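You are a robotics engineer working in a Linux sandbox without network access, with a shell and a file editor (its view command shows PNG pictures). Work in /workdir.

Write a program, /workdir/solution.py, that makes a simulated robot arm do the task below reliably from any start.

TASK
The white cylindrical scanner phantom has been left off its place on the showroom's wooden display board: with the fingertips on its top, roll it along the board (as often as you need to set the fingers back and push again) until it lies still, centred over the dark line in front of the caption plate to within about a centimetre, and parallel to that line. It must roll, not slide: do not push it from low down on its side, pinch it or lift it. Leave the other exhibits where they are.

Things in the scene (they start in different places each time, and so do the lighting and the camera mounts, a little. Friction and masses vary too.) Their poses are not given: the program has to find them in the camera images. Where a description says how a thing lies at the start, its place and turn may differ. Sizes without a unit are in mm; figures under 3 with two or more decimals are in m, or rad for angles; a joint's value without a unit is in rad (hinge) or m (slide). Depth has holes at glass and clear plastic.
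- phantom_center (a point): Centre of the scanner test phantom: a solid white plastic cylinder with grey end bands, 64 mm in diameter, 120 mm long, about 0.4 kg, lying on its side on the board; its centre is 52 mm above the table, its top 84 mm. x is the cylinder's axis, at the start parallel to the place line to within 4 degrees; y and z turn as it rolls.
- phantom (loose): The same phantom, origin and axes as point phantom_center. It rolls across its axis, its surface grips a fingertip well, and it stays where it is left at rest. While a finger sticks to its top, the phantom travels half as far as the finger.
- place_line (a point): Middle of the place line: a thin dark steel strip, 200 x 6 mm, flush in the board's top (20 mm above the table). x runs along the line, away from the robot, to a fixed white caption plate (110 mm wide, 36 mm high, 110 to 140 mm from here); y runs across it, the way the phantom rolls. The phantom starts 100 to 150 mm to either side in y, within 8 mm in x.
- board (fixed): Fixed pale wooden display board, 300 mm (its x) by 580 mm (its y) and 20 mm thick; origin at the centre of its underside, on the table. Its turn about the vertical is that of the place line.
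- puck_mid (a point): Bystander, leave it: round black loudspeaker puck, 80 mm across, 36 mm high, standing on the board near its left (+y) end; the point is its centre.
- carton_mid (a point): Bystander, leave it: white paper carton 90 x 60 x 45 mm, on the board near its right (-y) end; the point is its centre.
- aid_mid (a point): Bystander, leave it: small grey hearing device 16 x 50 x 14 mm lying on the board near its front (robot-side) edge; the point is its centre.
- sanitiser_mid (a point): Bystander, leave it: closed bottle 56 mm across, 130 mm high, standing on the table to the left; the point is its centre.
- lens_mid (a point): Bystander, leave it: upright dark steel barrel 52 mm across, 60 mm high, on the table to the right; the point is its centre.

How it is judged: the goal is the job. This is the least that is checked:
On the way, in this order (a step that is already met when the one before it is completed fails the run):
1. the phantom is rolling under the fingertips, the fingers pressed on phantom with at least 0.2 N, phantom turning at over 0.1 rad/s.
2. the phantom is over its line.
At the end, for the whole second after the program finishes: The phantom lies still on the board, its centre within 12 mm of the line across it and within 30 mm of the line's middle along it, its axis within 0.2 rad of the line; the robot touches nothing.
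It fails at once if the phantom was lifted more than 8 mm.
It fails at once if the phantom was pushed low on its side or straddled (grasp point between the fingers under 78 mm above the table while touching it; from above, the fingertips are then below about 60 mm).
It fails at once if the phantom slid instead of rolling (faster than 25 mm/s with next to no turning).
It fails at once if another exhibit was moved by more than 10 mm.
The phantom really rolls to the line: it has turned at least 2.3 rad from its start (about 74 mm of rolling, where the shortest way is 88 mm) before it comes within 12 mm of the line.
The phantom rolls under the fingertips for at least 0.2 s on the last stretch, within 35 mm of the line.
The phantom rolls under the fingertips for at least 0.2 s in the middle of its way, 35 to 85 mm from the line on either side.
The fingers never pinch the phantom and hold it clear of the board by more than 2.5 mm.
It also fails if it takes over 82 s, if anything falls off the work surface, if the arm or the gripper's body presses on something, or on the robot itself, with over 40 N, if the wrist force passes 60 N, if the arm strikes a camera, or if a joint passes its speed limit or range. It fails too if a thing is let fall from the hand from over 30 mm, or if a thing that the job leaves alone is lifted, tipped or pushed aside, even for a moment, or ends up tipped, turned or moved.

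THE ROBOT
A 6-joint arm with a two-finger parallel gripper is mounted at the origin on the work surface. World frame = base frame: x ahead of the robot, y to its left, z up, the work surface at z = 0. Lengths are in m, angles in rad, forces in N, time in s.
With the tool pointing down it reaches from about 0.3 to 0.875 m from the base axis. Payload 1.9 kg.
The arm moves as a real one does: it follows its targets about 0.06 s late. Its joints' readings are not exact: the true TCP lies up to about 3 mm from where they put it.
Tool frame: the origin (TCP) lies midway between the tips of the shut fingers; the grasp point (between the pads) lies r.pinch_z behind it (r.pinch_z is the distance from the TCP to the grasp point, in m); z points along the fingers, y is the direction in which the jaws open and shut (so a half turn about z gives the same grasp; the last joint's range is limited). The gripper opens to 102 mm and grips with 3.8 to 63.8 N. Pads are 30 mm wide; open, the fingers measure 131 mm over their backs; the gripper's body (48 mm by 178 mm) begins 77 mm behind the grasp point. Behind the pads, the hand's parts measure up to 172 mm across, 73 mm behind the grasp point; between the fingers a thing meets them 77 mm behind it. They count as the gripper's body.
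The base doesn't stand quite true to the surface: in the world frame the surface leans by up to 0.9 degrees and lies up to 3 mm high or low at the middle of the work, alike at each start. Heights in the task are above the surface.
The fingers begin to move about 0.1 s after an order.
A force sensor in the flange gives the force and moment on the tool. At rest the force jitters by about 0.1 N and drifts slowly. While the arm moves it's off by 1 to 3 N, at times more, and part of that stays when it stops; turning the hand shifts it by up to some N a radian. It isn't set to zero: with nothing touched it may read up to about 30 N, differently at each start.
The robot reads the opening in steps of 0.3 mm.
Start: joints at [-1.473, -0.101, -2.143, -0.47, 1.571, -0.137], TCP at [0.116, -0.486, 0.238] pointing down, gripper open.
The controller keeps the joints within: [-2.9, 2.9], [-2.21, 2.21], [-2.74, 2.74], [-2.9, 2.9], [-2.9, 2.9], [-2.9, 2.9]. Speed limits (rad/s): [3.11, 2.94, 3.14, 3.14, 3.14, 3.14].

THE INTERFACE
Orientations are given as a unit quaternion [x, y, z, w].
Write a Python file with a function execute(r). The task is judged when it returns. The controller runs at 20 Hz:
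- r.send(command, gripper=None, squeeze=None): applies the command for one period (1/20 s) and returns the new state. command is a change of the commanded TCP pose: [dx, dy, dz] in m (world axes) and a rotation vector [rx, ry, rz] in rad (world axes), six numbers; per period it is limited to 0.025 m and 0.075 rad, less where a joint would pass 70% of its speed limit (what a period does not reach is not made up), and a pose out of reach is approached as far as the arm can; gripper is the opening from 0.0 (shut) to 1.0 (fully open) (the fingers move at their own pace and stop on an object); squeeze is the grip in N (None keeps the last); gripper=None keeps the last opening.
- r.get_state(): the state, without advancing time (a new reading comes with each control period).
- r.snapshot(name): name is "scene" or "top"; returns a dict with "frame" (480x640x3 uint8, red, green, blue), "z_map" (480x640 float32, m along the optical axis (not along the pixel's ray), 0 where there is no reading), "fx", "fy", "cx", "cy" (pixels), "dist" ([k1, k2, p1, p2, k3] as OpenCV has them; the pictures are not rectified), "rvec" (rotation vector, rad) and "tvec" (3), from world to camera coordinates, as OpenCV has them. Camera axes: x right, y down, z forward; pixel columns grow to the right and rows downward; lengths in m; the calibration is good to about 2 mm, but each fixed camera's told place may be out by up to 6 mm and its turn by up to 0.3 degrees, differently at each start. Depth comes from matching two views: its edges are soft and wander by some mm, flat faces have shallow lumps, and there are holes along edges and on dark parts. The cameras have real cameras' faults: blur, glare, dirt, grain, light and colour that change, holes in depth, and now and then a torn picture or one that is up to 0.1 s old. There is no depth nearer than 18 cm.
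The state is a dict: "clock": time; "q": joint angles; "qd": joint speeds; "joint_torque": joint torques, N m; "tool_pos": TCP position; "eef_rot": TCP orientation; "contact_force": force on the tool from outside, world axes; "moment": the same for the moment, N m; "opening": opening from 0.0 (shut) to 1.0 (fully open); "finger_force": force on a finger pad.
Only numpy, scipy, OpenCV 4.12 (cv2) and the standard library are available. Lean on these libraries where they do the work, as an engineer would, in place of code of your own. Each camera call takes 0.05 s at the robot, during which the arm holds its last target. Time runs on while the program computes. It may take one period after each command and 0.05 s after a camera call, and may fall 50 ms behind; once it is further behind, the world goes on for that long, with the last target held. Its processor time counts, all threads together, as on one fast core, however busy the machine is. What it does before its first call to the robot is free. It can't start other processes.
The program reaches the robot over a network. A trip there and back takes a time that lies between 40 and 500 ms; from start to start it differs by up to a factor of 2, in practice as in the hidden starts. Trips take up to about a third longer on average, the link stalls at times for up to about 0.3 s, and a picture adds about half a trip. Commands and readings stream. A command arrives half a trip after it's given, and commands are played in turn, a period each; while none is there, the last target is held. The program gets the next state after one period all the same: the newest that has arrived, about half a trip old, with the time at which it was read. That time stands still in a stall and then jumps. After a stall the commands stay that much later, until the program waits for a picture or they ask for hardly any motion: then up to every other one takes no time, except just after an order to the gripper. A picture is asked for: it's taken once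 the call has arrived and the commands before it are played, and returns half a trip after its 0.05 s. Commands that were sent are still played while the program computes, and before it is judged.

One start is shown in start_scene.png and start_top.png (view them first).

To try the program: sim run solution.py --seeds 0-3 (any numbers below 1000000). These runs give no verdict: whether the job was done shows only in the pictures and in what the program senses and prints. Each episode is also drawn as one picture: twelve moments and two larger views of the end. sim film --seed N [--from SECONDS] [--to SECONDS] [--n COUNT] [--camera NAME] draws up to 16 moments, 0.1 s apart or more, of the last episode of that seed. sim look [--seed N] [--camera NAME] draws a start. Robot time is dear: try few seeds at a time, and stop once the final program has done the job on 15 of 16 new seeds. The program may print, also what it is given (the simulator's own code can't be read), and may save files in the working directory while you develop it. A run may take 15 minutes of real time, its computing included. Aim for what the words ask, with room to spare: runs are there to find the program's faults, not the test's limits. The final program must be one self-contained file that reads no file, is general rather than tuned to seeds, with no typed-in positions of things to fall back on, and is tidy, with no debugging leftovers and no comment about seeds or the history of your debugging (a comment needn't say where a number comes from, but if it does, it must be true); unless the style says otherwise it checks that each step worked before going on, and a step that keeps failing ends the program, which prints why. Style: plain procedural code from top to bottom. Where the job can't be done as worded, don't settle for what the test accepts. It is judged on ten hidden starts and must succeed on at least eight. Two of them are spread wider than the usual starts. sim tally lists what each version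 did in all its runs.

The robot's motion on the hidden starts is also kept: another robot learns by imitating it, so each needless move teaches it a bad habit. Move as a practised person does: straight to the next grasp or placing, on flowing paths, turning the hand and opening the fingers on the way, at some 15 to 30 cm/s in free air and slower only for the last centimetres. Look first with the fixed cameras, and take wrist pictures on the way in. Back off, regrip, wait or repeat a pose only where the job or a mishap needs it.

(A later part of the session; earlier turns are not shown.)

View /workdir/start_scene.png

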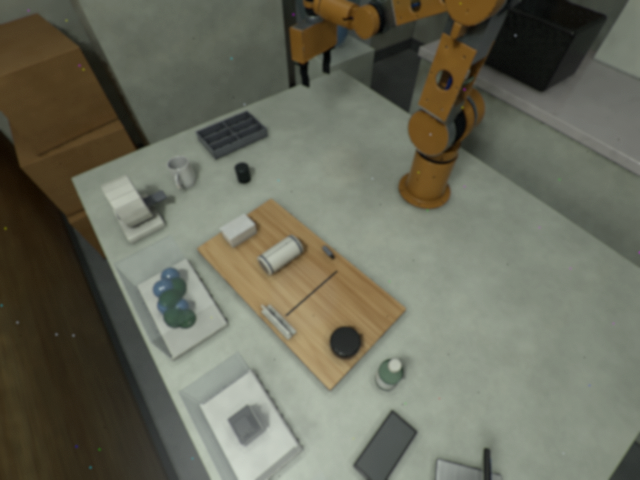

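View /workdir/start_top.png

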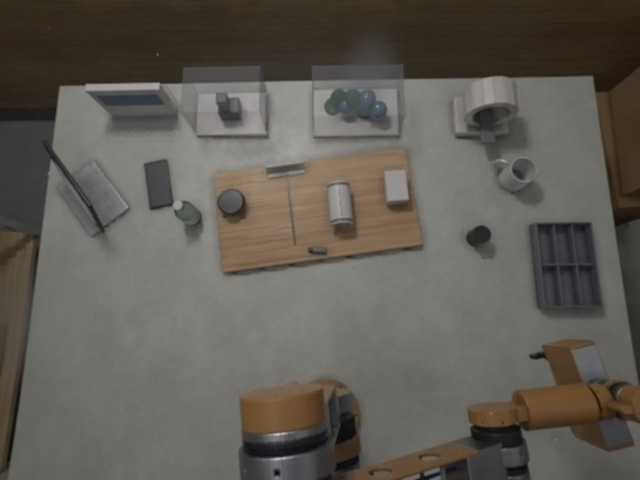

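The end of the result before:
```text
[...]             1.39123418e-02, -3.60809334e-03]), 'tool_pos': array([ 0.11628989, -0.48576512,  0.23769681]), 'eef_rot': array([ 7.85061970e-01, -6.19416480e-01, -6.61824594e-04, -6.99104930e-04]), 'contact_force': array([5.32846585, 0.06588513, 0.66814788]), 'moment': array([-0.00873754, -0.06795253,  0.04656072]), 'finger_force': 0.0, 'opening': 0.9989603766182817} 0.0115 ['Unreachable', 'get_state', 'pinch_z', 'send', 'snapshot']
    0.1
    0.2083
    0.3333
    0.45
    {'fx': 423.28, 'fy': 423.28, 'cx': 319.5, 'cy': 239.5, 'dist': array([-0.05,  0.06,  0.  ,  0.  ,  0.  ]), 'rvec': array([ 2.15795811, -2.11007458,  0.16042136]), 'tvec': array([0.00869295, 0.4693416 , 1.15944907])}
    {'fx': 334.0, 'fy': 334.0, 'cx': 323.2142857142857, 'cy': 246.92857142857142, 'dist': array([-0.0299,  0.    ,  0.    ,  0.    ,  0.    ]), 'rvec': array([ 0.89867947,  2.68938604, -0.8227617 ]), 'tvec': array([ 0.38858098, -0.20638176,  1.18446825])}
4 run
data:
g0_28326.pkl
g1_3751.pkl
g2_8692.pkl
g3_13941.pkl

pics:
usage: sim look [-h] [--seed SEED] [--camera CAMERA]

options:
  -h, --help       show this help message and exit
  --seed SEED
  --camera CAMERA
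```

```bash
cd /workdir; cat > viz.py <<'E'
import numpy as np, cv2, pickle, glob
def cloud(o):
    K=np.array([[o['fx'],0,o['cx']],[0,o['fy'],o['cy']],[0,0,1]])
    uv=np.stack(np.meshgrid(np.arange(640.),np.arange(480.)),-1).reshape(-1,1,2)
    xy=cv2.undistortPoints(uv,K,o['dist']).reshape(480,640,2)
    z=o['z_map']; P=np.dstack([xy*z[...,None],z])
    R=cv2.Rodrigues(o['rvec'])[0]
    return (P-o['tvec'])@R, z>0
rows=[]
for f in sorted(glob.glob('data/g*.pkl')):
    d=pickle.load(open(f,'rb')); row=[]
    for n,o in d[:2]:
        P,ok=cloud(o); R=cv2.Rodrigues(o['rvec'])[0]; print(n,-R.T@o['tvec'])
        h=cv2.applyColorMap(np.clip((P[...,2]+.01)/.11*255,0,255).astype('u1'),cv2.COLORMAP_TURBO); h[~ok]=0
        sl=np.s_[100:320,170:470] if n=='top' else np.s_[180:400,150:450]
        row+=[o['frame'][sl][...,::-1],h[sl]]
    rows.append(np.hstack(row))
cv2.imwrite('v.png',cv2.resize(np.vstack(rows),None,fx=1.5,fy=1.5,interpolation=cv2.INTER_CUBIC))
E
python3 viz.py
```

View /workdir/v.png

```text
top [0.25474306 0.00584425 1.21331072]
scene [0.79883587 0.41889379 0.83893188]
top [ 0.27203674 -0.00470928  1.19206714]
scene [0.79642792 0.44027302 0.8773518 ]
top [0.27926338 0.00599582 1.21928474]
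scene [0.81482904 0.43100095 0.86420221]
top [0.26622526 0.02279482 1.21852036]
scene [0.81559244 0.44644283 0.86293348]
```

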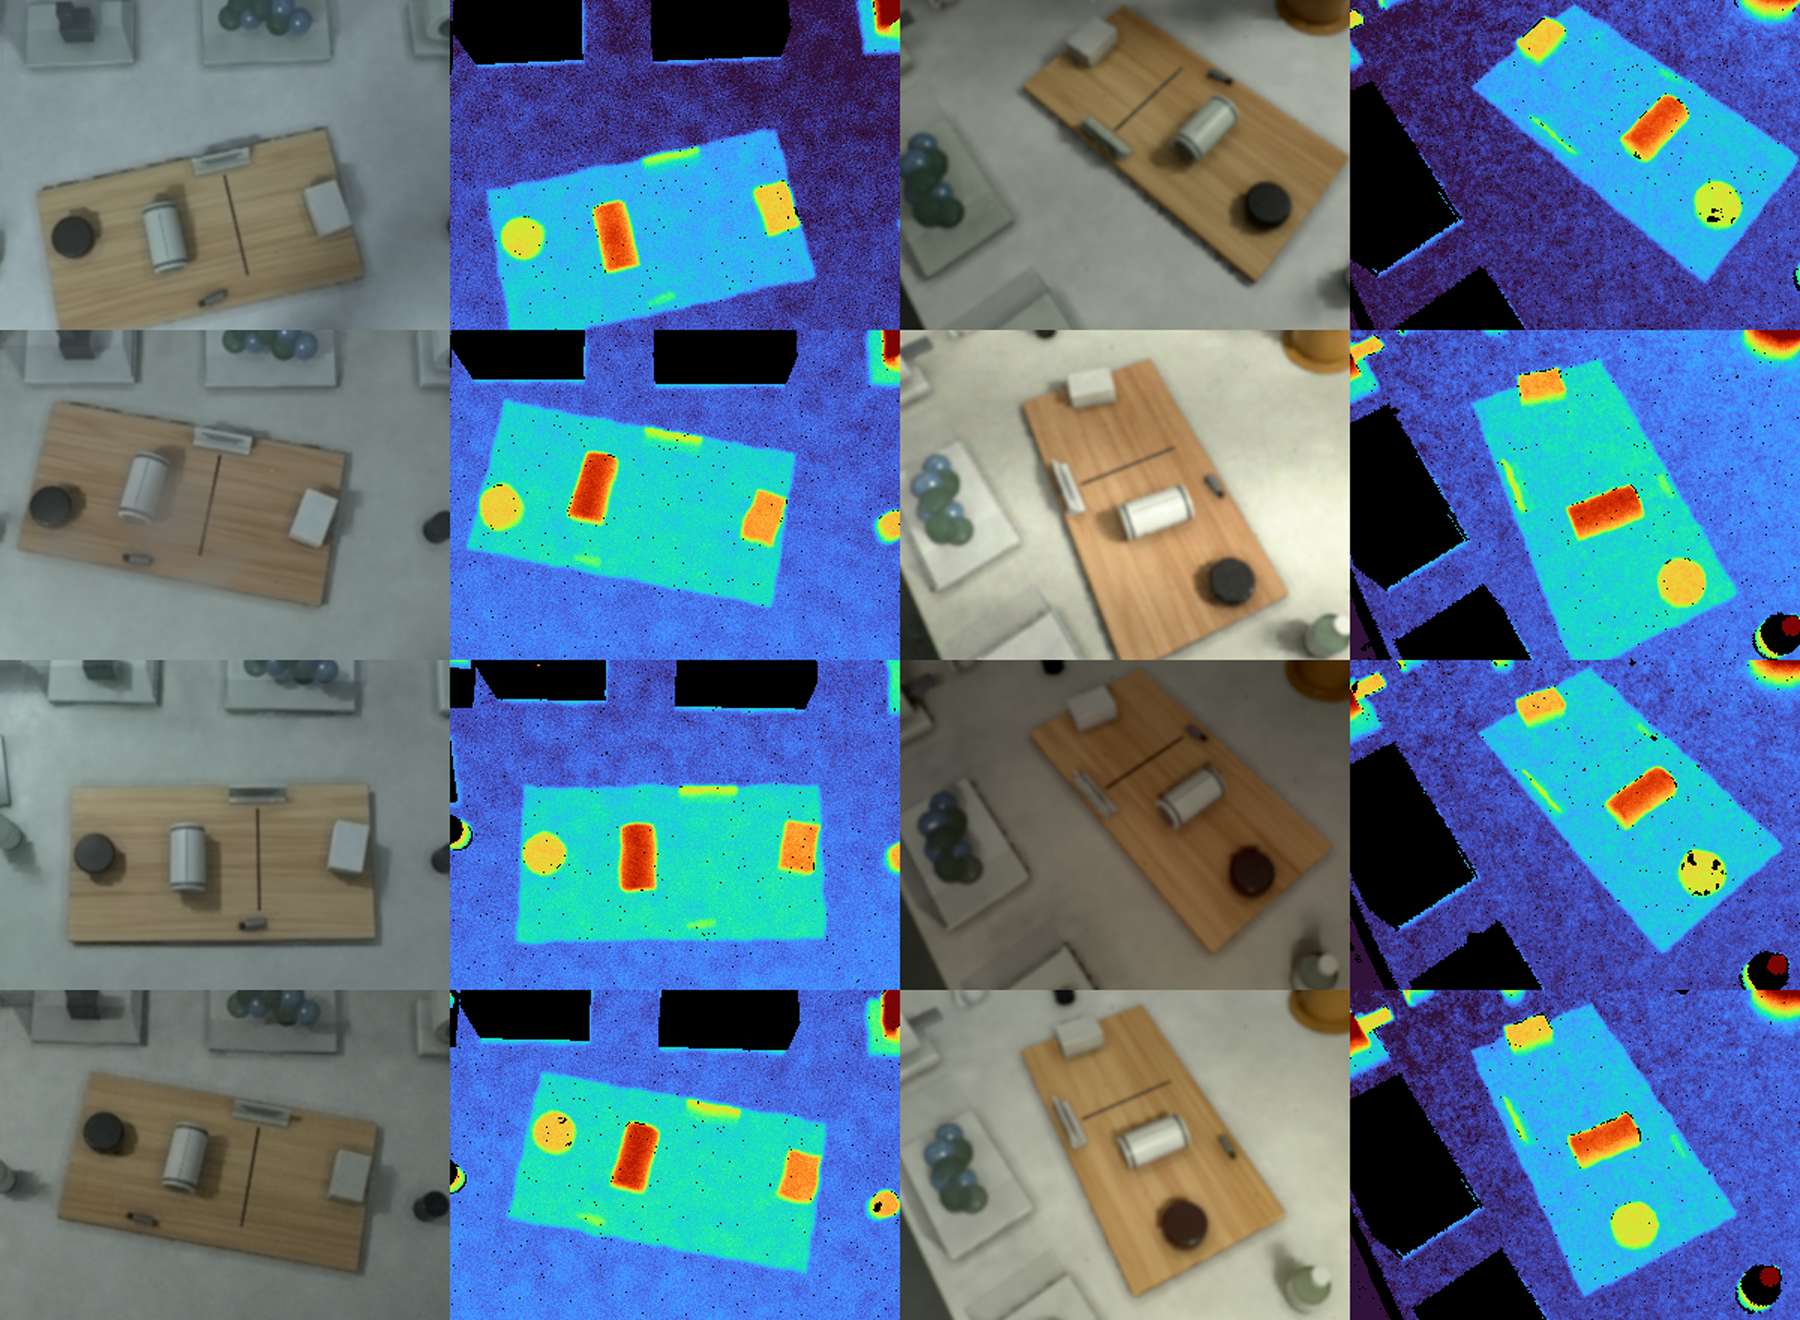

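```bash
cd /workdir; cat > per.py <<'E'
import cv2
import numpy as np
from scipy import ndimage
from scipy.optimize import least_squares
from scipy.spatial.transform import Rotation

RADIUS, LENGTH = 0.032, 0.120
BOARD_SIZE, BOARD_THICKNESS = (0.300, 0.580), 0.020
LINE_LENGTH = 0.200
UP = np.array([0.0, 0.0, 1.0])


def unit(v):
    return v / np.linalg.norm(v)


def intrinsics(shot):
    return np.array([[shot["fx"], 0, shot["cx"]], [0, shot["fy"], shot["cy"]], [0, 0, 1.0]])


def point_cloud(shot):
    """World points of the pixels that have depth and lie low within the arm's reach."""
    rows, cols = np.nonzero(shot["z_map"] > 0)
    pixels = np.stack([cols, rows], 1).astype(np.float32)
    rays = cv2.undistortPoints(pixels[:, None], intrinsics(shot), shot["dist"])[:, 0]
    local = np.c_[rays, np.ones(len(rays))] * shot["z_map"][rows, cols, None]
    points = (local - shot["tvec"]) @ cv2.Rodrigues(shot["rvec"])[0]
    return points[(points[:, 0] > 0.1) & (np.hypot(points[:, 0], points[:, 1]) < 1.0)
                  & (np.abs(points[:, 2] - 0.05) < 0.1)]


def fit_plane(points, bands):
    """Coefficients of z = ax + by + c, refitted to the points within each band in turn."""
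    design = np.c_[points[:, :2], np.ones(len(points))]
    plane = np.array([0.0, 0.0, np.median(points[:, 2])])
    for band in bands:
        near = np.abs(design @ plane - points[:, 2]) < band
        plane = np.linalg.lstsq(design[near], points[near, 2], rcond=None)[0]
    return plane


def clusters(points, cell=0.005):
    """Split points into patches that hang together seen from above, largest first."""
    if len(points) == 0:
        return []
    index = tuple(((points[:, :2] - points[:, :2].min(0)) / cell).astype(int).T)
    grid = np.zeros((index[0].max() + 1, index[1].max() + 1), bool)
    grid[index] = True
    labels = ndimage.label(ndimage.binary_opening(grid, np.ones((2, 2))))[0][index]
    counts = np.bincount(labels)
    return [points[labels == k] for k in np.argsort(-counts) if k > 0 and counts[k] >= 100]


def find_board(points):
    """Centre of the board's top and its axes (columns: x, y, normal), or None."""
    table = fit_plane(points[::10], (0.02, 0.01, 0.006, 0.005))
    height = points[:, 2] - points[:, :2] @ table[:2] - table[2]
    for patch in clusters(points[np.abs(height - BOARD_THICKNESS) < 0.007]):
        centre, size, angle = cv2.minAreaRect(patch[:, :2].astype(np.float32))
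        if np.abs(np.sort(size) - BOARD_SIZE).max() > 0.04:
            continue
        plane = fit_plane(patch, (0.01, 0.005, 0.004))
        normal = unit(np.array([-plane[0], -plane[1], 1.0]))
        yaw = np.radians(angle + (90 if size[0] > size[1] else 0))
        across = unit(np.cross(normal, np.array([np.cos(yaw), np.sin(yaw), 0]) * np.sign(np.cos(yaw))))
        return (np.array([*centre, plane @ [*centre, 1]]),
                np.column_stack([np.cross(across, normal), across, normal]))
    return None


def find_line(shot, centre, axes):
    """Middle and axes of the place line, from a straightened picture of the board, or None."""
    step = 0.002
    xs, ys = np.arange(-0.14, 0.14, step), np.arange(-0.26, 0.26, step)
    grid = centre + xs[:, None, None] * axes[:, 0] + ys[None, :, None] * axes[:, 1]
    pixels = cv2.projectPoints(grid[::1].reshape(-1, 3), shot["rvec"], shot["tvec"], intrinsics(shot), shot["dist"])[0]
    red = np.log(shot["frame"][..., 0].astype(np.float32) + 5)
    flat = cv2.remap(red, pixels.reshape(len(xs), len(ys), 2).astype(np.float32), None, cv2.INTER_LINEAR)
    flat = cv2.GaussianBlur(flat, (0, 0), sigmaX=0.7, sigmaY=1.5)
    dark = np.minimum(np.roll(flat, 5, 1), np.roll(flat, -5, 1)) - flat
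    span = int(LINE_LENGTH / step)
    score = ndimage.uniform_filter1d(np.clip(dark, -0.2, 0.2), span, axis=0, mode="constant")
    row, col = np.unravel_index(score[:, 8:-8].argmax(), score[:, 8:-8].shape)
    col += 8
    if score[row, col] < 0.06:
        return None
    rows = np.arange(max(row - span // 2 + 4, 0), min(row + span // 2 - 4, len(xs)))
    weight = np.maximum(dark[rows, col - 5:col + 6], 0) ** 2 + 1e-9
    ridge = weight @ ys[col - 5:col + 6] / weight.sum(1)
    dx, dy, x0, y0 = cv2.fitLine(np.c_[xs[rows], ridge].astype(np.float32) * 1000, cv2.DIST_HUBER, 1.0, 0.01, 0.01).ravel()
    middle = centre + axes @ [xs[row], y0 / 1000 + (xs[row] - x0 / 1000) * dy / dx, 0]
    print('   score',score[row,col])
    return middle, axes @ Rotation.from_euler("z", np.arctan(dy / dx)).as_matrix()


def fit_phantom(local, across):
    """Fit the cylinder to points in the line's frame near `across`; returns (along, across, yaw) or None."""
    near = local[(np.abs(local[:, 0]) < 0.1) & (np.abs(local[:, 1] - across) < 0.05)
                 & (local[:, 2] > RADIUS + 0.008) & (local[:, 2] < 2 * RADIUS + 0.006)]

    def misfit(p):
        side = (near[:, 1] - p[0]) * np.cos(p[1]) - near[:, 0] * np.sin(p[1])
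        return np.hypot(side, near[:, 2] - p[2]) - RADIUS

    if len(near) < 150:
        return None
    fit = least_squares(misfit, [across, 0.0, RADIUS], loss="cauchy", f_scale=0.002, x_scale=[1, 20, 1])
    skin = near[np.abs(fit.fun) < 0.004]
    ends = np.percentile(skin[:, 0], [2, 98])
    print('   n',len(near),len(skin),'z',fit.x[2],'len',ends[1]-ends[0], 'rms',np.std(fit.fun))
    along = ends.mean()
    return np.array([along, fit.x[0] + along * np.tan(fit.x[1]), fit.x[1]])


def survey(shot):
    points = point_cloud(shot)
    board = find_board(points)
    line = board and find_line(shot, *board)
    if not line:
        return None
    local = (points - line[0]) @ line[1]
    tops = clusters(local[(np.abs(local[:, 0]) < 0.1) & (np.abs(local[:, 1]) < 0.25) & (np.abs(local[:, 2] - 0.061) < 0.009)])
    phantom = fit_phantom(local, np.median(tops[0][:, 1])) if tops else None
    return None if phantom is None else (*line, phantom)
E
cat > t.py <<'E'
from per import *
import glob,pickle,time
np.set_printoptions(precision=4,suppress=True)
for f in sorted(glob.glob('data/g*.pkl')):
    print(f)
    for n,o in pickle.load(open(f,'rb')):
        t=time.process_time(); s=survey(o); t=time.process_time()-t
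        print(n, s and (s[0],s[1][:,0],s[1][:,2],s[2]),round(t,2))
E
python3 t.py
```

```text
data/g0_28326.pkl
   score 0.2
   n 910 786 z 0.0313939419285884 len 0.11012918596803123 rms 0.003342119225410096
top (array([ 0.4625, -0.0116,  0.0164]), array([ 0.9838,  0.1788, -0.0106]), array([ 0.012 , -0.0068,  0.9999]), array([-0.0039,  0.1342, -0.0034])) 6.32
   score 0.19943823
   n 917 823 z 0.03233258886840736 len 0.11299571157131999 rms 0.003441912820862341
scene (array([ 0.4671, -0.0204,  0.0161]), array([ 0.9838,  0.1792, -0.0095]), array([ 0.0102, -0.003 ,  0.9999]), array([0.0004, 0.1353, 0.0056])) 3.76
   score 0.2
   n 914 814 z 0.03223890124141093 len 0.11002598079561898 rms 0.003216848631663854
top (array([ 0.4626, -0.0116,  0.0166]), array([ 0.9838,  0.1789, -0.0106]), array([ 0.012 , -0.0062,  0.9999]), array([-0.0036,  0.1353,  0.0469])) 2.66
   score 0.19947758
   n 946 855 z 0.032607182783600856 len 0.11376681749015528 rms 0.003658503015745271
scene (array([ 0.4688, -0.02  ,  0.0161]), array([ 0.9839,  0.1782, -0.0089]), array([ 0.0096, -0.0033,  0.9999]), array([-0.0013,  0.1352,  0.0162])) 5.69
data/g1_3751.pkl
   score 0.19979067
   n 928 842 z 0.031922005645508615 len 0.11184541202941345 rms 0.0031267322659830807
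top (array([0.5628, 0.0199, 0.0234]), array([ 0.9808, -0.1948, -0.01  ]), array([ 0.0098, -0.002 ,  1.    ]), array([-0.0053,  0.1246, -0.0343])) 1.62
   score 0.19913553
   n 968 896 z 0.0316423282643063 len 0.1107019310001451 rms 0.002669482415914565
scene (array([0.5519, 0.018 , 0.0235]), array([ 0.981 , -0.1936, -0.0151]), array([ 0.0146, -0.0038,  0.9999]), array([ 0.0004,  0.125 , -0.0398])) 0.84
   score 0.19877967
   n 929 840 z 0.032271785341699215 len 0.11124601983754112 rms 0.0032364038509650746
top (array([0.5616, 0.0201, 0.0233]), array([ 0.9807, -0.1951, -0.0118]), array([ 0.0114, -0.0031,  0.9999]), array([-0.0056,  0.1252, -0.0569])) 0.49
   score 0.19929504
   n 960 885 z 0.03156905034552987 len 0.10918892368661197 rms 0.002879146763140136
scene (array([0.5506, 0.0183, 0.0235]), array([ 0.9807, -0.195 , -0.0153]), array([ 0.0146, -0.0051,  0.9999]), array([ 0.0008,  0.1249, -0.0505])) 3.0
data/g2_8692.pkl
   score 0.2
   n 907 822 z 0.031502036468056674 len 0.10869892673745532 rms 0.003134070641633213
top (array([ 0.4942, -0.0441,  0.025 ]), array([ 0.9994,  0.0316, -0.0109]), array([0.0108, 0.0034, 0.9999]), array([-0.0057,  0.1328, -0.0022])) 1.98
   score 0.19996598
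   n 870 792 z 0.03139992674833393 len 0.11289133632093701 rms 0.0031752921488782007
scene (array([ 0.4946, -0.0401,  0.02  ]), array([ 0.9994,  0.0341, -0.009 ]), array([0.009, 0.001, 1.   ]), array([-0.0023,  0.1339, -0.0127])) 0.48
   score 0.2
   n 931 844 z 0.03201382102548126 len 0.11112863731439646 rms 0.003057094624481261
top (array([ 0.4952, -0.0441,  0.0249]), array([ 0.9995,  0.0315, -0.01  ]), array([0.0099, 0.0033, 0.9999]), array([-0.0066,  0.1335, -0.0172])) 0.97
   score 0.19955176
   n 866 789 z 0.031423557898434124 len 0.11248071671323988 rms 0.0031669533945967564
scene (array([ 0.4943, -0.04  ,  0.0201]), array([ 0.9994,  0.0344, -0.0083]), array([0.0083, 0.0016, 1.    ]), array([-0.0026,  0.134 , -0.0127])) 2.34
data/g3_13941.pkl
   score 0.2
   n 891 794 z 0.03236628078983001 len 0.10876852213458177 rms 0.0034444571561921163
top (array([ 0.5449, -0.0544,  0.0255]), array([ 0.9869, -0.1613, -0.0061]), array([ 0.006 , -0.0007,  1.    ]), array([-0.0002,  0.1266, -0.0861])) 1.4
   score 0.19872814
   n 857 794 z 0.03169912692058627 len 0.11120761969498191 rms 0.002875787205627566
scene (array([ 0.536 , -0.0497,  0.0171]), array([ 0.9866, -0.1628, -0.0099]), array([ 0.0091, -0.0053,  0.9999]), array([ 0.0028,  0.1279, -0.0347])) 0.5
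   score 0.2
   n 906 801 z 0.03274566515786945 len 0.11046220126067607 rms 0.003409430002990782
top (array([ 0.5441, -0.0543,  0.0256]), array([ 0.987 , -0.1605, -0.007 ]), array([ 0.007 , -0.0002,  1.    ]), array([ 0.0014,  0.1277, -0.075 ])) 0.92
   score 0.1982622
   n 863 787 z 0.03146724677475427 len 0.11132197738028426 rms 0.002985012970147749
scene (array([ 0.5357, -0.0496,  0.0169]), array([ 0.9868, -0.1619, -0.0093]), array([ 0.0084, -0.0062,  0.9999]), array([ 0.0045,  0.128 , -0.0493])) 0.74
```

```bash
cd /workdir; OMP_NUM_THREADS=1 OPENBLAS_NUM_THREADS=1 python3 t.py | grep -E '^(top|scene)' | awk '{print $NF}' | xargs
cat per.py > exp.py; cat >> exp.py <<'E'
import pickle
def execute(r):
    np.set_printoptions(precision=4,suppress=True,linewidth=200)
    a=survey(r.snapshot('top')); b=survey(r.snapshot('scene'))
    mid=(a[0]+b[0])/2; A=b[1]; ph=(a[2]+b[2])/2; sg=-np.sign(ph[1])
    print(mid,ph)
    s=r.get_state(); cur=[s['tool_pos'].copy(),Rotation.from_quat(s['eef_rot'])]
    Rg=Rotation.from_matrix(np.column_stack([-A[:,1],-A[:,0],-A[:,2]]))
    log=[]; shots=[]
    def step(p,R=None,g=None):
        R=R or cur[1]
        s=r.send(np.r_[p-cur[0],(R*cur[1].inv()).as_rotvec()],gripper=g); cur[0]=p.copy(); cur[1]=R
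        log.append((p.copy(),s)); return s
    def go(p,n,R=None,g=None):
        p0,R0=cur; rv=((R or R0)*R0.inv()).as_rotvec()
        for i in range(1,n+1):
            t=i/n; t=t*t*(3-2*t); s=step(p0+(p-p0)*t,Rotation.from_rotvec(rv*t)*R0,g)
        return s
    W=lambda x,y,z: mid+A@[x,y,z]
    go(W(ph[0],ph[1],.12),60,Rg,0.0); go(W(ph[0],ph[1],.076),12)
    for i in range(12): s=step(cur[0])
    f0=np.mean([l[1]['contact_force'] for l in log[-4:]],0); m0=s['moment']
    def show(s): print(round(s['clock'],2),(cur[0]-mid)@A*1000,(s['tool_pos']-mid)@A*1000,((s['contact_force']-f0)@A).round(2),((s['moment']-m0)@A).round(3),round(s['finger_force'],2))
    shots.append(r.snapshot('scene'))
    for i in range(100):
        s=step(cur[0]-A[:,2]*.00025); show(s)
        if (s['contact_force']-f0)[2]>4: break
    for i in range(8): show(step(cur[0]))
    shots.append(r.snapshot('scene'))
    for i in range(50):
        s=step(cur[0]+A[:,1]*.001*sg); show(s)
    shots.append(r.snapshot('scene'))
    go(cur[0]+A[:,2]*.03,15)
    for i in range(10): step(cur[0])
    shots.append(r.snapshot('scene'));shots.append(r.snapshot('top'))
    pickle.dump((shots,log,a,b),open('data/e.pkl','wb'))
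    for o in shots[:4]: print(fit_phantom((point_cloud(o)-b[0])@b[1],ph[1]+sg*.01))
E
sim run exp.py --seeds 0; ls pics
```

```text
2.59 1.33 0.55 0.46 0.96 0.56 0.13 0.52 0.21 0.12 0.14 0.12 1.2 0.14 0.6 0.43
seed 0: ran (14.78 s, 1.1 s of it while the program computed)
  peaks (forces smoothed over 0.04 s; joint_speed as a share of its limit): {'wrist_N': 10.93, 'joint_speed': 0.39}
  printed:
       score 0.19979067
       n 928 842 z 0.031922005645508615 len 0.11184541202941345 rms 0.0031267322659830807
       score 0.19913541
       n 968 898 z 0.030888224118229293 len 0.11060456081930203 rms 0.0027382609647759616
    [0.5573 0.0191 0.0235] [-0.0027  0.1249 -0.0491]
    5.42 [ -2.6503 124.9442  75.75  ] [ -2.5489 124.4871  77.0869] [ 0.02 -0.06 -0.03] [-0.002  0.005 -0.002] 0.0
    5.47 [ -2.6503 124.9442  75.5   ] [ -2.4898 124.5088  77.1439] [0.01 0.01 0.09] [-0.003  0.002 -0.002] 0.0
    5.53 [ -2.6503 124.9442  75.25  ] [ -2.4502 124.511   77.1749] [ 0.04 -0.24 -0.05] [-0.003  0.006 -0.003] 0.0
    5.57 [ -2.6503 124.9442  75.    ] [ -2.323  124.552   77.2771] [-0.03 -0.23  0.26] [ 0.001 -0.    -0.002] 0.0
    5.62 [ -2.6503 124.9442  74.75  ] [ -2.1728 124.609   77.2327] [-0.14  0.16  0.18] [0.008 0.    0.003] 0.0
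    5.67 [ -2.6503 124.9442  74.5   ] [ -2.1376 124.6198  76.9979] [0.3  0.04 0.48] [-0.002 -0.014 -0.   ] 0.0
    5.72 [ -2.6503 124.9442  74.25  ] [ -2.1316 124.6175  76.533 ] [ 0.58 -0.3   0.46] [-0.008 -0.013  0.   ] 0.0
    5.77 [ -2.6503 124.9442  74.    ] [ -2.135  124.6088  76.1671] [ 0.38 -0.09  0.21] [ 0.004 -0.    -0.001] 0.0
    5.82 [ -2.6503 124.9442  73.75  ] [ -2.1334 124.618   75.7661] [0.3  0.15 0.32] [0.007 0.003 0.   ] 0.0
    5.88 [ -2.6503 124.9442  73.5   ] [ -2.1065 124.6217  75.3792] [0.44 0.01 0.46] [ 0.01  -0.007 -0.001] 0.0
    5.92 [ -2.6503 124.9442  73.25  ] [ -2.0475 124.6257  75.1191] [0.54 0.13 0.58] [-0.004 -0.009  0.001] 0.0
    5.97 [ -2.6503 124.9442  73.    ] [ -2.0023 124.6477  74.8815] [ 0.44 -0.01  0.59] [ 0.    -0.01   0.006] 0.0
    6.03 [ -2.6503 124.9442  72.75  ] [ -2.0117 124.6391  74.6106] [0.36 0.33 0.6 ] [ 0.008 -0.009  0.002] 0.0
    6.08 [ -2.6503 124.9442  72.5   ] [ -2.1122 124.6119  74.2555] [0.26 0.37 0.5 ] [ 0.011 -0.011  0.008] 0.0
    6.12 [ -2.6503 124.9442  72.25  ] [ -2.228  124.5731  73.8869] [0.26 0.35 0.26] [ 0.012 -0.007  0.   ] 0.0
    6.17 [ -2.6503 124.9442  72.    ] [ -2.3037 124.5437  73.5543] [0.28 0.23 0.58] [ 0.01  -0.014  0.005] 0.0
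    6.22 [ -2.6503 124.9442  71.75  ] [ -2.3479 124.5201  73.2888] [ 0.49 -0.16  0.45] [ 0.004 -0.017  0.006] 0.0
    6.28 [ -2.6503 124.9442  71.5   ] [ -2.3973 124.5016  72.9427] [0.34 0.16 0.37] [ 0.01  -0.021  0.002] 0.0
    6.33 [ -2.6503 124.9442  71.25  ] [ -2.4168 124.4929  72.6737] [0.38 0.01 0.64] [ 0.021 -0.012 -0.002] 0.0
    6.38 [ -2.6503 124.9442  71.    ] [ -2.4401 124.49    72.3995] [0.77 0.41 0.21] [ 0.011 -0.022  0.006] 0.0
    6.42 [ -2.6503 124.9442  70.75  ] [ -2.4472 124.48    72.18  ] [0.32 0.28 0.27] [ 0.006 -0.022 -0.002] 0.0
    6.47 [ -2.6503 124.9442  70.5   ] [ -2.4657 124.4742  71.8707] [0.25 0.46 0.78] [ 0.004 -0.016  0.001] 0.0
    6.52 [ -2.6503 124.9442  70.25  ] [ -2.4747 124.4708  71.6482] [ 0.27 -0.01  0.5 ] [ 0.002 -0.018  0.006] 0.0
    6.57 [ -2.6503 124.9442  70.    ] [ -2.4867 124.4654  71.3892] [ 0.27 -0.14  0.42] [ 0.009 -0.021  0.005] 0.0
    6.62 [ -2.6503 124.9442  69.75  ] [ -2.4937 124.4637  71.0902] [0.13 0.19 0.74] [ 0.009 -0.01  -0.002] 0.0
    6.67 [ -2.6503 124.9442  69.5   ] [ -2.4917 124.4591  70.8391] [0.33 0.33 0.83] [ 0.014 -0.015  0.001] 0.0
    6.72 [ -2.6503 124.9442  69.25  ] [ -2.4973 124.4585  70.5854] [0.64 0.38 0.77] [ 0.014 -0.015  0.001] 0.0
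    6.78 [ -2.6503 124.9442  69.    ] [ -2.4899 124.4497  70.3328] [0.25 0.2  0.56] [ 0.011 -0.014  0.001] 0.0
    6.82 [ -2.6503 124.9442  68.75  ] [ -2.4992 124.4487  70.118 ] [0.27 0.33 0.42] [ 0.011 -0.008  0.004] 0.0
    6.88 [ -2.6503 124.9442  68.5   ] [ -2.4983 124.4547  69.8269] [0.19 0.32 0.65] [ 0.01  -0.009 -0.001] 0.0
    6.92 [ -2.6503 124.9442  68.25  ] [ -2.4993 124.4507  69.5787] [-0.06  0.61  0.72] [ 0.016 -0.012  0.008] 0.0
    6.97 [ -2.6503 124.9442  68.    ] [ -2.4976 124.4453  69.3314] [0.11 0.43 0.77] [ 0.008 -0.01   0.004] 0.0
    7.03 [ -2.6503 124.9442  67.75  ] [ -2.4987 124.4367  69.0757] [0.23 0.22 0.46] [ 0.006 -0.004  0.002] 0.0
    7.07 [ -2.6503 124.9442  67.5   ] [ -2.4974 124.4416  68.869 ] [0.01 0.22 0.66] [ 0.007 -0.002  0.011] 0.0
    7.12 [ -2.6503 124.9442  67.25  ] [ -2.4962 124.442   68.6211] [-0.01  0.42  0.75] [ 0.007 -0.001  0.004] 0.0
    7.17 [ -2.6503 124.9442  67.    ] [ -2.499  124.4435  68.3688] [0.08 0.56 1.07] [ 0.014 -0.006 -0.003] 0.0
    7.22 [ -2.6503 124.9442  66.75  ] [ -2.5022 124.4412  68.1211] [0.02 0.54 0.59] [ 0.012 -0.01  -0.001] 0.0
    7.28 [ -2.6503 124.9442  66.5   ] [ -2.4991 124.4425  67.8258] [0.37 0.43 0.37] [ 0.018 -0.018  0.004] 0.0
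    7.32 [ -2.6503 124.9442  66.25  ] [ -2.4991 124.4389  67.6166] [0.41 0.3  0.56] [ 0.008 -0.018 -0.004] 0.0
    7.38 [ -2.6503 124.9442  66.    ] [ -2.5044 124.4324  67.3159] [0.65 0.33 0.55] [ 0.001 -0.008 -0.004] 0.0
    7.42 [ -2.6503 124.9442  65.75  ] [ -2.4994 124.4357  67.076 ] [0.2  0.23 0.39] [ 0.002 -0.02   0.001] 0.0
    7.47 [ -2.6503 124.9442  65.5   ] [ -2.4975 124.4261  66.8189] [0.53 0.21 0.39] [-0.001 -0.018 -0.008] 0.0
    7.53 [ -2.6503 124.9442  65.25  ] [ -2.4911 124.4172  66.5756] [0.61 0.31 0.52] [-0.003 -0.019  0.006] 0.0
    7.58 [ -2.6503 124.9442  65.    ] [ -2.4975 124.4261  66.3181] [0.65 0.44 0.45] [ 0.015 -0.023  0.004] 0.0
    7.62 [ -2.6503 124.9442  64.75  ] [ -2.4961 124.4229  66.071 ] [0.54 0.42 0.19] [ 0.015 -0.025  0.006] 0.0
    7.67 [ -2.6503 124.9442  64.5   ] [ -2.4941 124.4266  65.8246] [0.47 0.4  0.54] [ 0.015 -0.025  0.009] 0.0
    7.72 [ -2.6503 124.9442  64.25  ] [ -2.4935 124.4233  65.5701] [0.47 0.44 0.37] [ 0.014 -0.021  0.001] 0.0
    7.78 [ -2.6503 124.9442  64.    ] [ -2.4942 124.4263  65.3203] [0.66 0.62 0.46] [ 0.02  -0.032  0.001] 0.0
    7.83 [ -2.6503 124.9442  63.75  ] [ -2.4956 124.421   65.075 ] [0.7  0.54 0.42] [ 0.005 -0.027  0.008] 0.0
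    7.87 [ -2.6503 124.9442  63.5   ] [ -2.4938 124.4253  64.8648] [0.78 0.44 0.74] [ 0.01  -0.024 -0.   ] 0.0
    7.92 [ -2.6503 124.9442  63.25  ] [ -2.4916 124.4163  64.6157] [0.58 0.94 0.75] [ 0.015 -0.038  0.006] 0.0
    7.97 [ -2.6503 124.9442  63.    ] [ -2.4906 124.4131  64.3649] [0.61 0.31 0.59] [ 0.017 -0.024  0.006] 0.0
    8.02 [ -2.6503 124.9442  62.75  ] [ -2.4953 124.4096  64.1059] [0.63 0.13 0.76] [ 0.01  -0.02   0.004] 0.0
    8.07 [ -2.6503 124.9442  62.5   ] [ -2.4884 124.4107  63.8224] [0.8  0.74 0.64] [ 0.011 -0.03   0.005] 0.0
    8.12 [ -2.6503 124.9442  62.25  ] [ -2.4935 124.4101  63.612 ] [0.54 0.51 0.79] [ 0.016 -0.026  0.006] 0.0
    8.18 [ -2.6503 124.9442  62.    ] [ -2.4903 124.4121  63.3206] [0.56 0.55 0.77] [ 0.005 -0.023  0.015] 0.0
    8.22 [ -2.6503 124.9442  61.75  ] [ -2.489  124.4103  63.073 ] [0.52 0.28 1.01] [ 0.012 -0.022  0.006] 0.0
    8.28 [ -2.6503 124.9442  61.5   ] [ -2.4902 124.4083  62.827 ] [0.64 0.33 0.75] [ 0.006 -0.026  0.007] 0.0
    8.32 [ -2.6503 124.9442  61.25  ] [ -2.4417 124.4367  62.6346] [-0.65 -0.27  3.28] [ 0.009  0.217 -0.001] 1.1
    8.38 [ -2.6503 124.9442  61.    ] [ -2.2992 124.4992  62.5871] [-1.86  0.02  4.77] [ 0.011  0.458 -0.004] 2.04
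    8.43 [ -2.6503 124.9442  61.    ] [ -2.1613 124.5605  62.5678] [-2.37  0.15  6.18] [ 0.025  0.54  -0.001] 2.64
    8.47 [ -2.6503 124.9442  61.    ] [ -2.0241 124.603   62.552 ] [-2.8   0.18  7.64] [0.028 0.612 0.004] 3.28
    8.53 [ -2.6503 124.9442  61.    ] [ -1.9519 124.6601  62.5454] [-3.03  0.38  7.95] [ 0.04   0.646 -0.003] 3.56
    8.57 [ -2.6503 124.9442  61.    ] [ -1.9419 124.6622  62.5405] [-2.78  0.25  7.72] [ 0.043  0.628 -0.004] 3.44
    8.62 [ -2.6503 124.9442  61.    ] [ -1.9427 124.6766  62.5448] [-2.72  0.28  7.72] [ 0.035  0.638 -0.002] 3.44
    8.67 [ -2.6503 124.9442  61.    ] [ -1.9392 124.6674  62.541 ] [-2.81  0.2   7.72] [0.041 0.63  0.   ] 3.44
    8.72 [ -2.6503 124.9442  61.    ] [ -1.9401 124.6679  62.5426] [-2.71  0.38  7.7 ] [ 0.034  0.631 -0.   ] 3.44
    8.77 [ -2.6503 124.9442  61.    ] [ -1.9386 124.6612  62.5454] [-2.79  0.34  7.68] [ 0.032  0.634 -0.   ] 3.44
    8.97 [ -2.6503 123.9442  61.    ] [ -1.9396 124.6702  62.547 ] [-2.87  0.29  7.79] [ 0.034  0.632 -0.001] 3.44
    9.02 [ -2.6503 122.9442  61.    ] [ -1.9385 124.661   62.5438] [-2.76  0.41  7.81] [ 0.038  0.634 -0.002] 3.44
    9.07 [ -2.6503 121.9442  61.    ] [ -1.9476 124.5833  62.5206] [-3.26  0.36  9.32] [ 0.07   0.706 -0.009] 4.23
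    9.12 [ -2.6503 120.9442  61.    ] [ -1.9282 124.0294  62.5044] [-3.78  0.82 11.53] [ 0.096  0.843 -0.005] 5.2
    9.17 [ -2.6503 119.9442  61.    ] [ -1.9102 123.282   62.5121] [-3.57  0.73 10.71] [0.089 0.827 0.003] 5.05
    9.22 [ -2.6503 118.9442  61.    ] [ -1.9113 122.0656  62.5193] [-3.92  0.39 10.23] [0.076 0.822 0.004] 4.93
    9.28 [ -2.6503 117.9442  61.    ] [ -1.9053 121.0093  62.5279] [-3.7   0.85 10.92] [0.088 0.809 0.004] 4.89
    9.32 [ -2.6503 116.9442  61.    ] [ -1.9094 119.9733  62.5233] [-3.47  0.98 10.44] [0.102 0.814 0.014] 4.89
    9.38 [ -2.6503 115.9442  61.    ] [ -1.8885 118.9623  62.5383] [-3.38  1.   10.34] [0.106 0.802 0.016] 4.91
    9.43 [ -2.6503 114.9442  61.    ] [ -1.8885 117.9675  62.543 ] [-3.77  0.84 10.53] [0.104 0.827 0.011] 4.92
    9.45 [ -2.6503 113.9442  61.    ] [ -1.8843 117.4657  62.537 ] [-3.74  0.84 10.32] [0.105 0.82  0.019] 4.93
    9.53 [ -2.6503 112.9442  61.    ] [ -1.8786 115.9733  62.5456] [-3.42  0.85  9.84] [0.114 0.82  0.018] 4.95
    9.57 [ -2.6503 111.9442  61.    ] [ -1.8725 115.0014  62.5499] [-3.55  0.47 10.05] [0.098 0.821 0.014] 4.95
    9.62 [ -2.6503 110.9442  61.    ] [ -1.8608 114.2749  62.5634] [-3.14  0.88 10.31] [0.123 0.807 0.029] 4.85
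    9.68 [ -2.6503 109.9442  61.    ] [ -1.8624 113.4957  62.5606] [-3.58  0.17 10.79] [0.124 0.834 0.023] 5.02
    9.72 [ -2.6503 108.9442  61.    ] [ -1.8546 112.7167  62.5649] [-4.03  0.33 10.13] [0.126 0.832 0.023] 5.06
    9.77 [ -2.6503 107.9442  61.    ] [ -1.8651 111.7364  62.5702] [-4.    0.67 10.51] [0.129 0.831 0.031] 5.03
    9.82 [ -2.6503 106.9442  61.    ] [ -1.8589 110.5367  62.5716] [-3.27  0.66 10.39] [0.139 0.819 0.023] 5.01
    9.88 [ -2.6503 105.9442  61.    ] [ -1.85   109.5205  62.5826] [-3.81  0.8  10.57] [0.149 0.824 0.029] 5.01
    9.93 [ -2.6503 104.9442  61.    ] [ -1.8544 108.5257  62.5812] [-3.55  0.79 10.59] [0.146 0.821 0.035] 5.02
    9.97 [ -2.6503 103.9442  61.    ] [ -1.8401 107.5192  62.5921] [-4.33  0.48 10.66] [0.147 0.834 0.035] 5.04
    10.02 [ -2.6503 102.9442  61.    ] [ -1.8416 106.6883  62.5883] [-4.3   0.7  10.18] [0.149 0.835 0.033] 5.05
    10.07 [ -2.6503 101.9442  61.    ] [ -1.8306 105.5338  62.6009] [-4.04  1.16 10.49] [0.169 0.839 0.049] 5.06
    10.12 [ -2.6503 100.9442  61.    ] [ -1.8278 104.5431  62.6075] [-3.61  1.5  10.32] [0.193 0.827 0.056] 5.07
    10.18 [-2.6503 99.9442 61.    ] [ -1.8319 103.5441  62.599 ] [-3.61  1.22 10.58] [0.189 0.835 0.05 ] 5.08
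    10.22 [-2.6503 98.9442 61.    ] [ -1.8201 102.5511  62.6096] [-4.2   1.01 10.57] [0.187 0.827 0.047] 5.08
    10.28 [-2.6503 97.9442 61.    ] [ -1.8175 101.5513  62.6143] [-3.82  0.23 10.52] [0.176 0.828 0.043] 5.08
    10.32 [-2.6503 96.9442 61.    ] [ -1.8225 100.7194  62.6023] [-3.61  0.3  10.54] [0.177 0.828 0.048] 5.07
    10.38 [-2.6503 95.9442 61.    ] [-1.8239 99.5497 62.5985] [-3.67  0.57 10.52] [0.182 0.835 0.054] 5.05
    10.43 [-2.6503 94.9442 61.    ] [-1.8367 98.5537 62.59  ] [-3.47  0.87 10.56] [0.185 0.83  0.057] 5.03
    10.47 [-2.6503 93.9442 61.    ] [-1.8433 97.5352 62.5762] [-3.4   0.95 10.42] [0.183 0.826 0.059] 4.99
    10.53 [-2.6503 92.9442 61.    ] [-1.8579 96.5322 62.5513] [-3.8   0.63 10.31] [0.155 0.826 0.052] 4.94
    10.57 [-2.6503 91.9442 61.    ] [-1.8821 95.5184 62.5159] [-3.79  0.44 10.37] [0.145 0.817 0.053] 4.87
    10.62 [-2.6503 90.9442 61.    ] [-1.9084 94.5078 62.4875] [-3.29  0.37 10.21] [0.126 0.801 0.046] 4.79
    10.67 [-2.6503 89.9442 61.    ] [-1.9294 93.6545 62.4536] [-2.91  0.24 10.39] [0.106 0.783 0.055] 4.71
    10.72 [-2.6503 88.9442 61.    ] [-1.9476 92.4363 62.4087] [-3.21  0.12  9.9 ] [0.089 0.77  0.05 ] 4.59
    10.78 [-2.6503 87.9442 61.    ] [-1.9859 91.3971 62.3504] [-3.81  0.01  9.67] [0.079 0.768 0.052] 4.46
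    10.82 [-2.6503 86.9442 61.    ] [-2.0229 90.5238 62.296 ] [-3.49 -0.2   9.25] [0.066 0.744 0.046] 4.35
    10.88 [-2.6503 85.9442 61.    ] [-2.0599 89.3056 62.2268] [-2.95  0.15  8.16] [0.049 0.612 0.043] 3.76
    10.92 [-2.6503 84.9442 61.    ] [-2.1041 88.4096 62.1536] [-2.44  0.21  8.  ] [0.041 0.634 0.046] 3.85
    10.97 [-2.6503 83.9442 61.    ] [-2.2195 87.2476 61.9435] [0.59 0.5  2.43] [ 0.    -0.041  0.007] 1.32
    11.03 [-2.6503 82.9442 61.    ] [-2.3494 85.8528 61.6669] [0.82 0.05 3.71] [ 0.004 -0.067  0.01 ] 1.64
    11.07 [-2.6503 81.9442 61.    ] [-2.4018 84.7331 61.5549] [0.38 0.26 2.91] [-0.001 -0.049 -0.007] 1.59
    11.12 [-2.6503 80.9442 61.    ] [-2.4751 83.5727 61.4878] [ 0.25 -0.23  2.96] [-0.016 -0.045  0.005] 1.4
    11.18 [-2.6503 79.9442 61.    ] [-2.5479 82.452  61.4662] [-0.1   0.08  2.21] [-0.015 -0.065  0.005] 1.17
    11.22 [-2.6503 78.9442 61.    ] [-2.6197 81.3587 61.4581] [0.57 0.31 2.  ] [-0.021 -0.072 -0.004] 0.94
    11.27 [-2.6503 77.9442 61.    ] [-2.6909 80.4639 61.419 ] [0.18 0.13 1.83] [-0.008 -0.07  -0.001] 0.75
    11.32 [-2.6503 76.9442 61.    ] [-2.7503 79.4101 61.3906] [ 0.16 -0.19  1.15] [-0.01  -0.069  0.002] 0.53
    11.37 [-2.6503 75.9442 61.    ] [-2.8173 78.3792 61.3505] [0.04 0.1  0.9 ] [-0.002 -0.054  0.004] 0.37
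    11.43 [-2.6503 74.9442 61.    ] [-2.8581 77.1882 61.3239] [ 0.63 -0.01 -0.04] [ 0.01  -0.051  0.003] 0.21
       n 862 797 z 0.03148295180336736 len 0.1112474650508033 rms 0.002935566703605922
    [ 0.0003  0.1248 -0.0358]
       n 807 718 z 0.03197440181072841 len 0.11010471143615116 rms 0.003200710676262972
    [ 0.0007  0.1244 -0.049 ]
       n 920 829 z 0.031599589850535244 len 0.11079182903483062 rms 0.0030252455746549063
    [ 0.0003  0.0998 -0.0508]
       n 939 886 z 0.03127651656014554 len 0.11014775994777226 rms 0.002642645655169486
    [ 0.0009  0.0991 -0.0443]
seed 0 drawn, picture: /workdir/pics/film_5_0.png
1 run
film_5_0.png
```

View /workdir/pics/film_5_0.png

```bash
cd /workdir; cat > v2.py <<'E'
import pickle,cv2,numpy as np
from per import *
shots,log,a,b=pickle.load(open('data/e.pkl','rb'))
rows=[]
for o in [shots[0],shots[2],shots[3]]:
    z=o['z_map']; sl=np.s_[200:340,230:390]
    h=cv2.applyColorMap(np.clip((z-.7)/.3*255,0,255).astype('u1'),cv2.COLORMAP_TURBO); h[z==0]=0
    rows.append(np.vstack([o['frame'][sl][...,::-1],h[sl]]))
cv2.imwrite('v.png',cv2.resize(np.hstack(rows),None,fx=3.5,fy=3.5,interpolation=cv2.INTER_CUBIC))
E
python3 v2.py; sim film --help
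```

View /workdir/v.png

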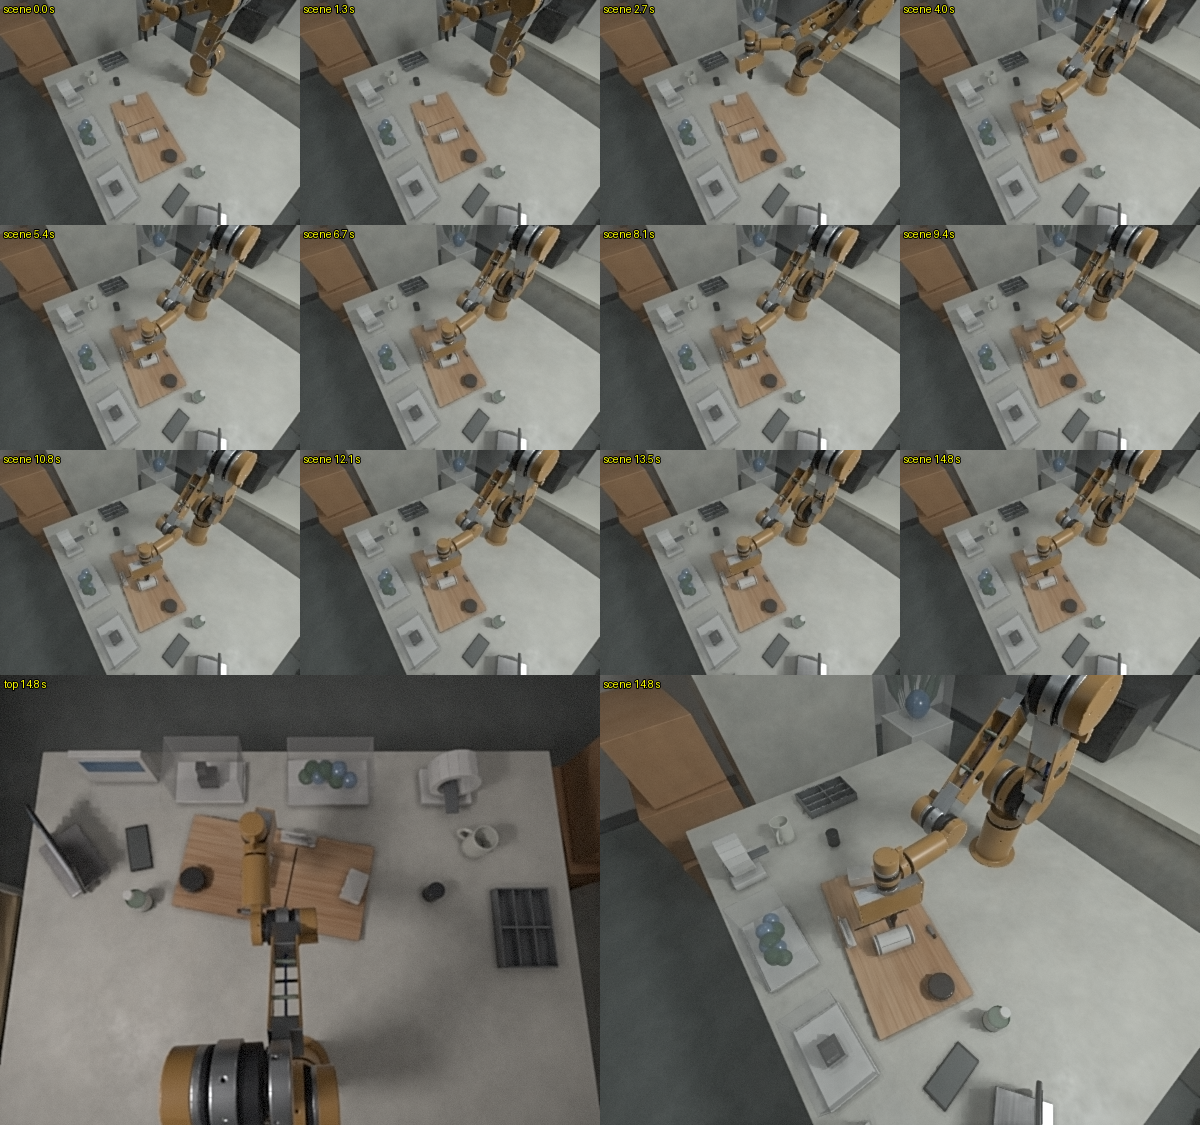

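```text
usage: sim film [-h] [--seed SEED] [--from START] [--to STOP] [--n N]
                [--camera CAMERA]

options:
  -h, --help       show this help message and exit
  --seed SEED
  --from START
  --to STOP
  --n N
  --camera CAMERA
```

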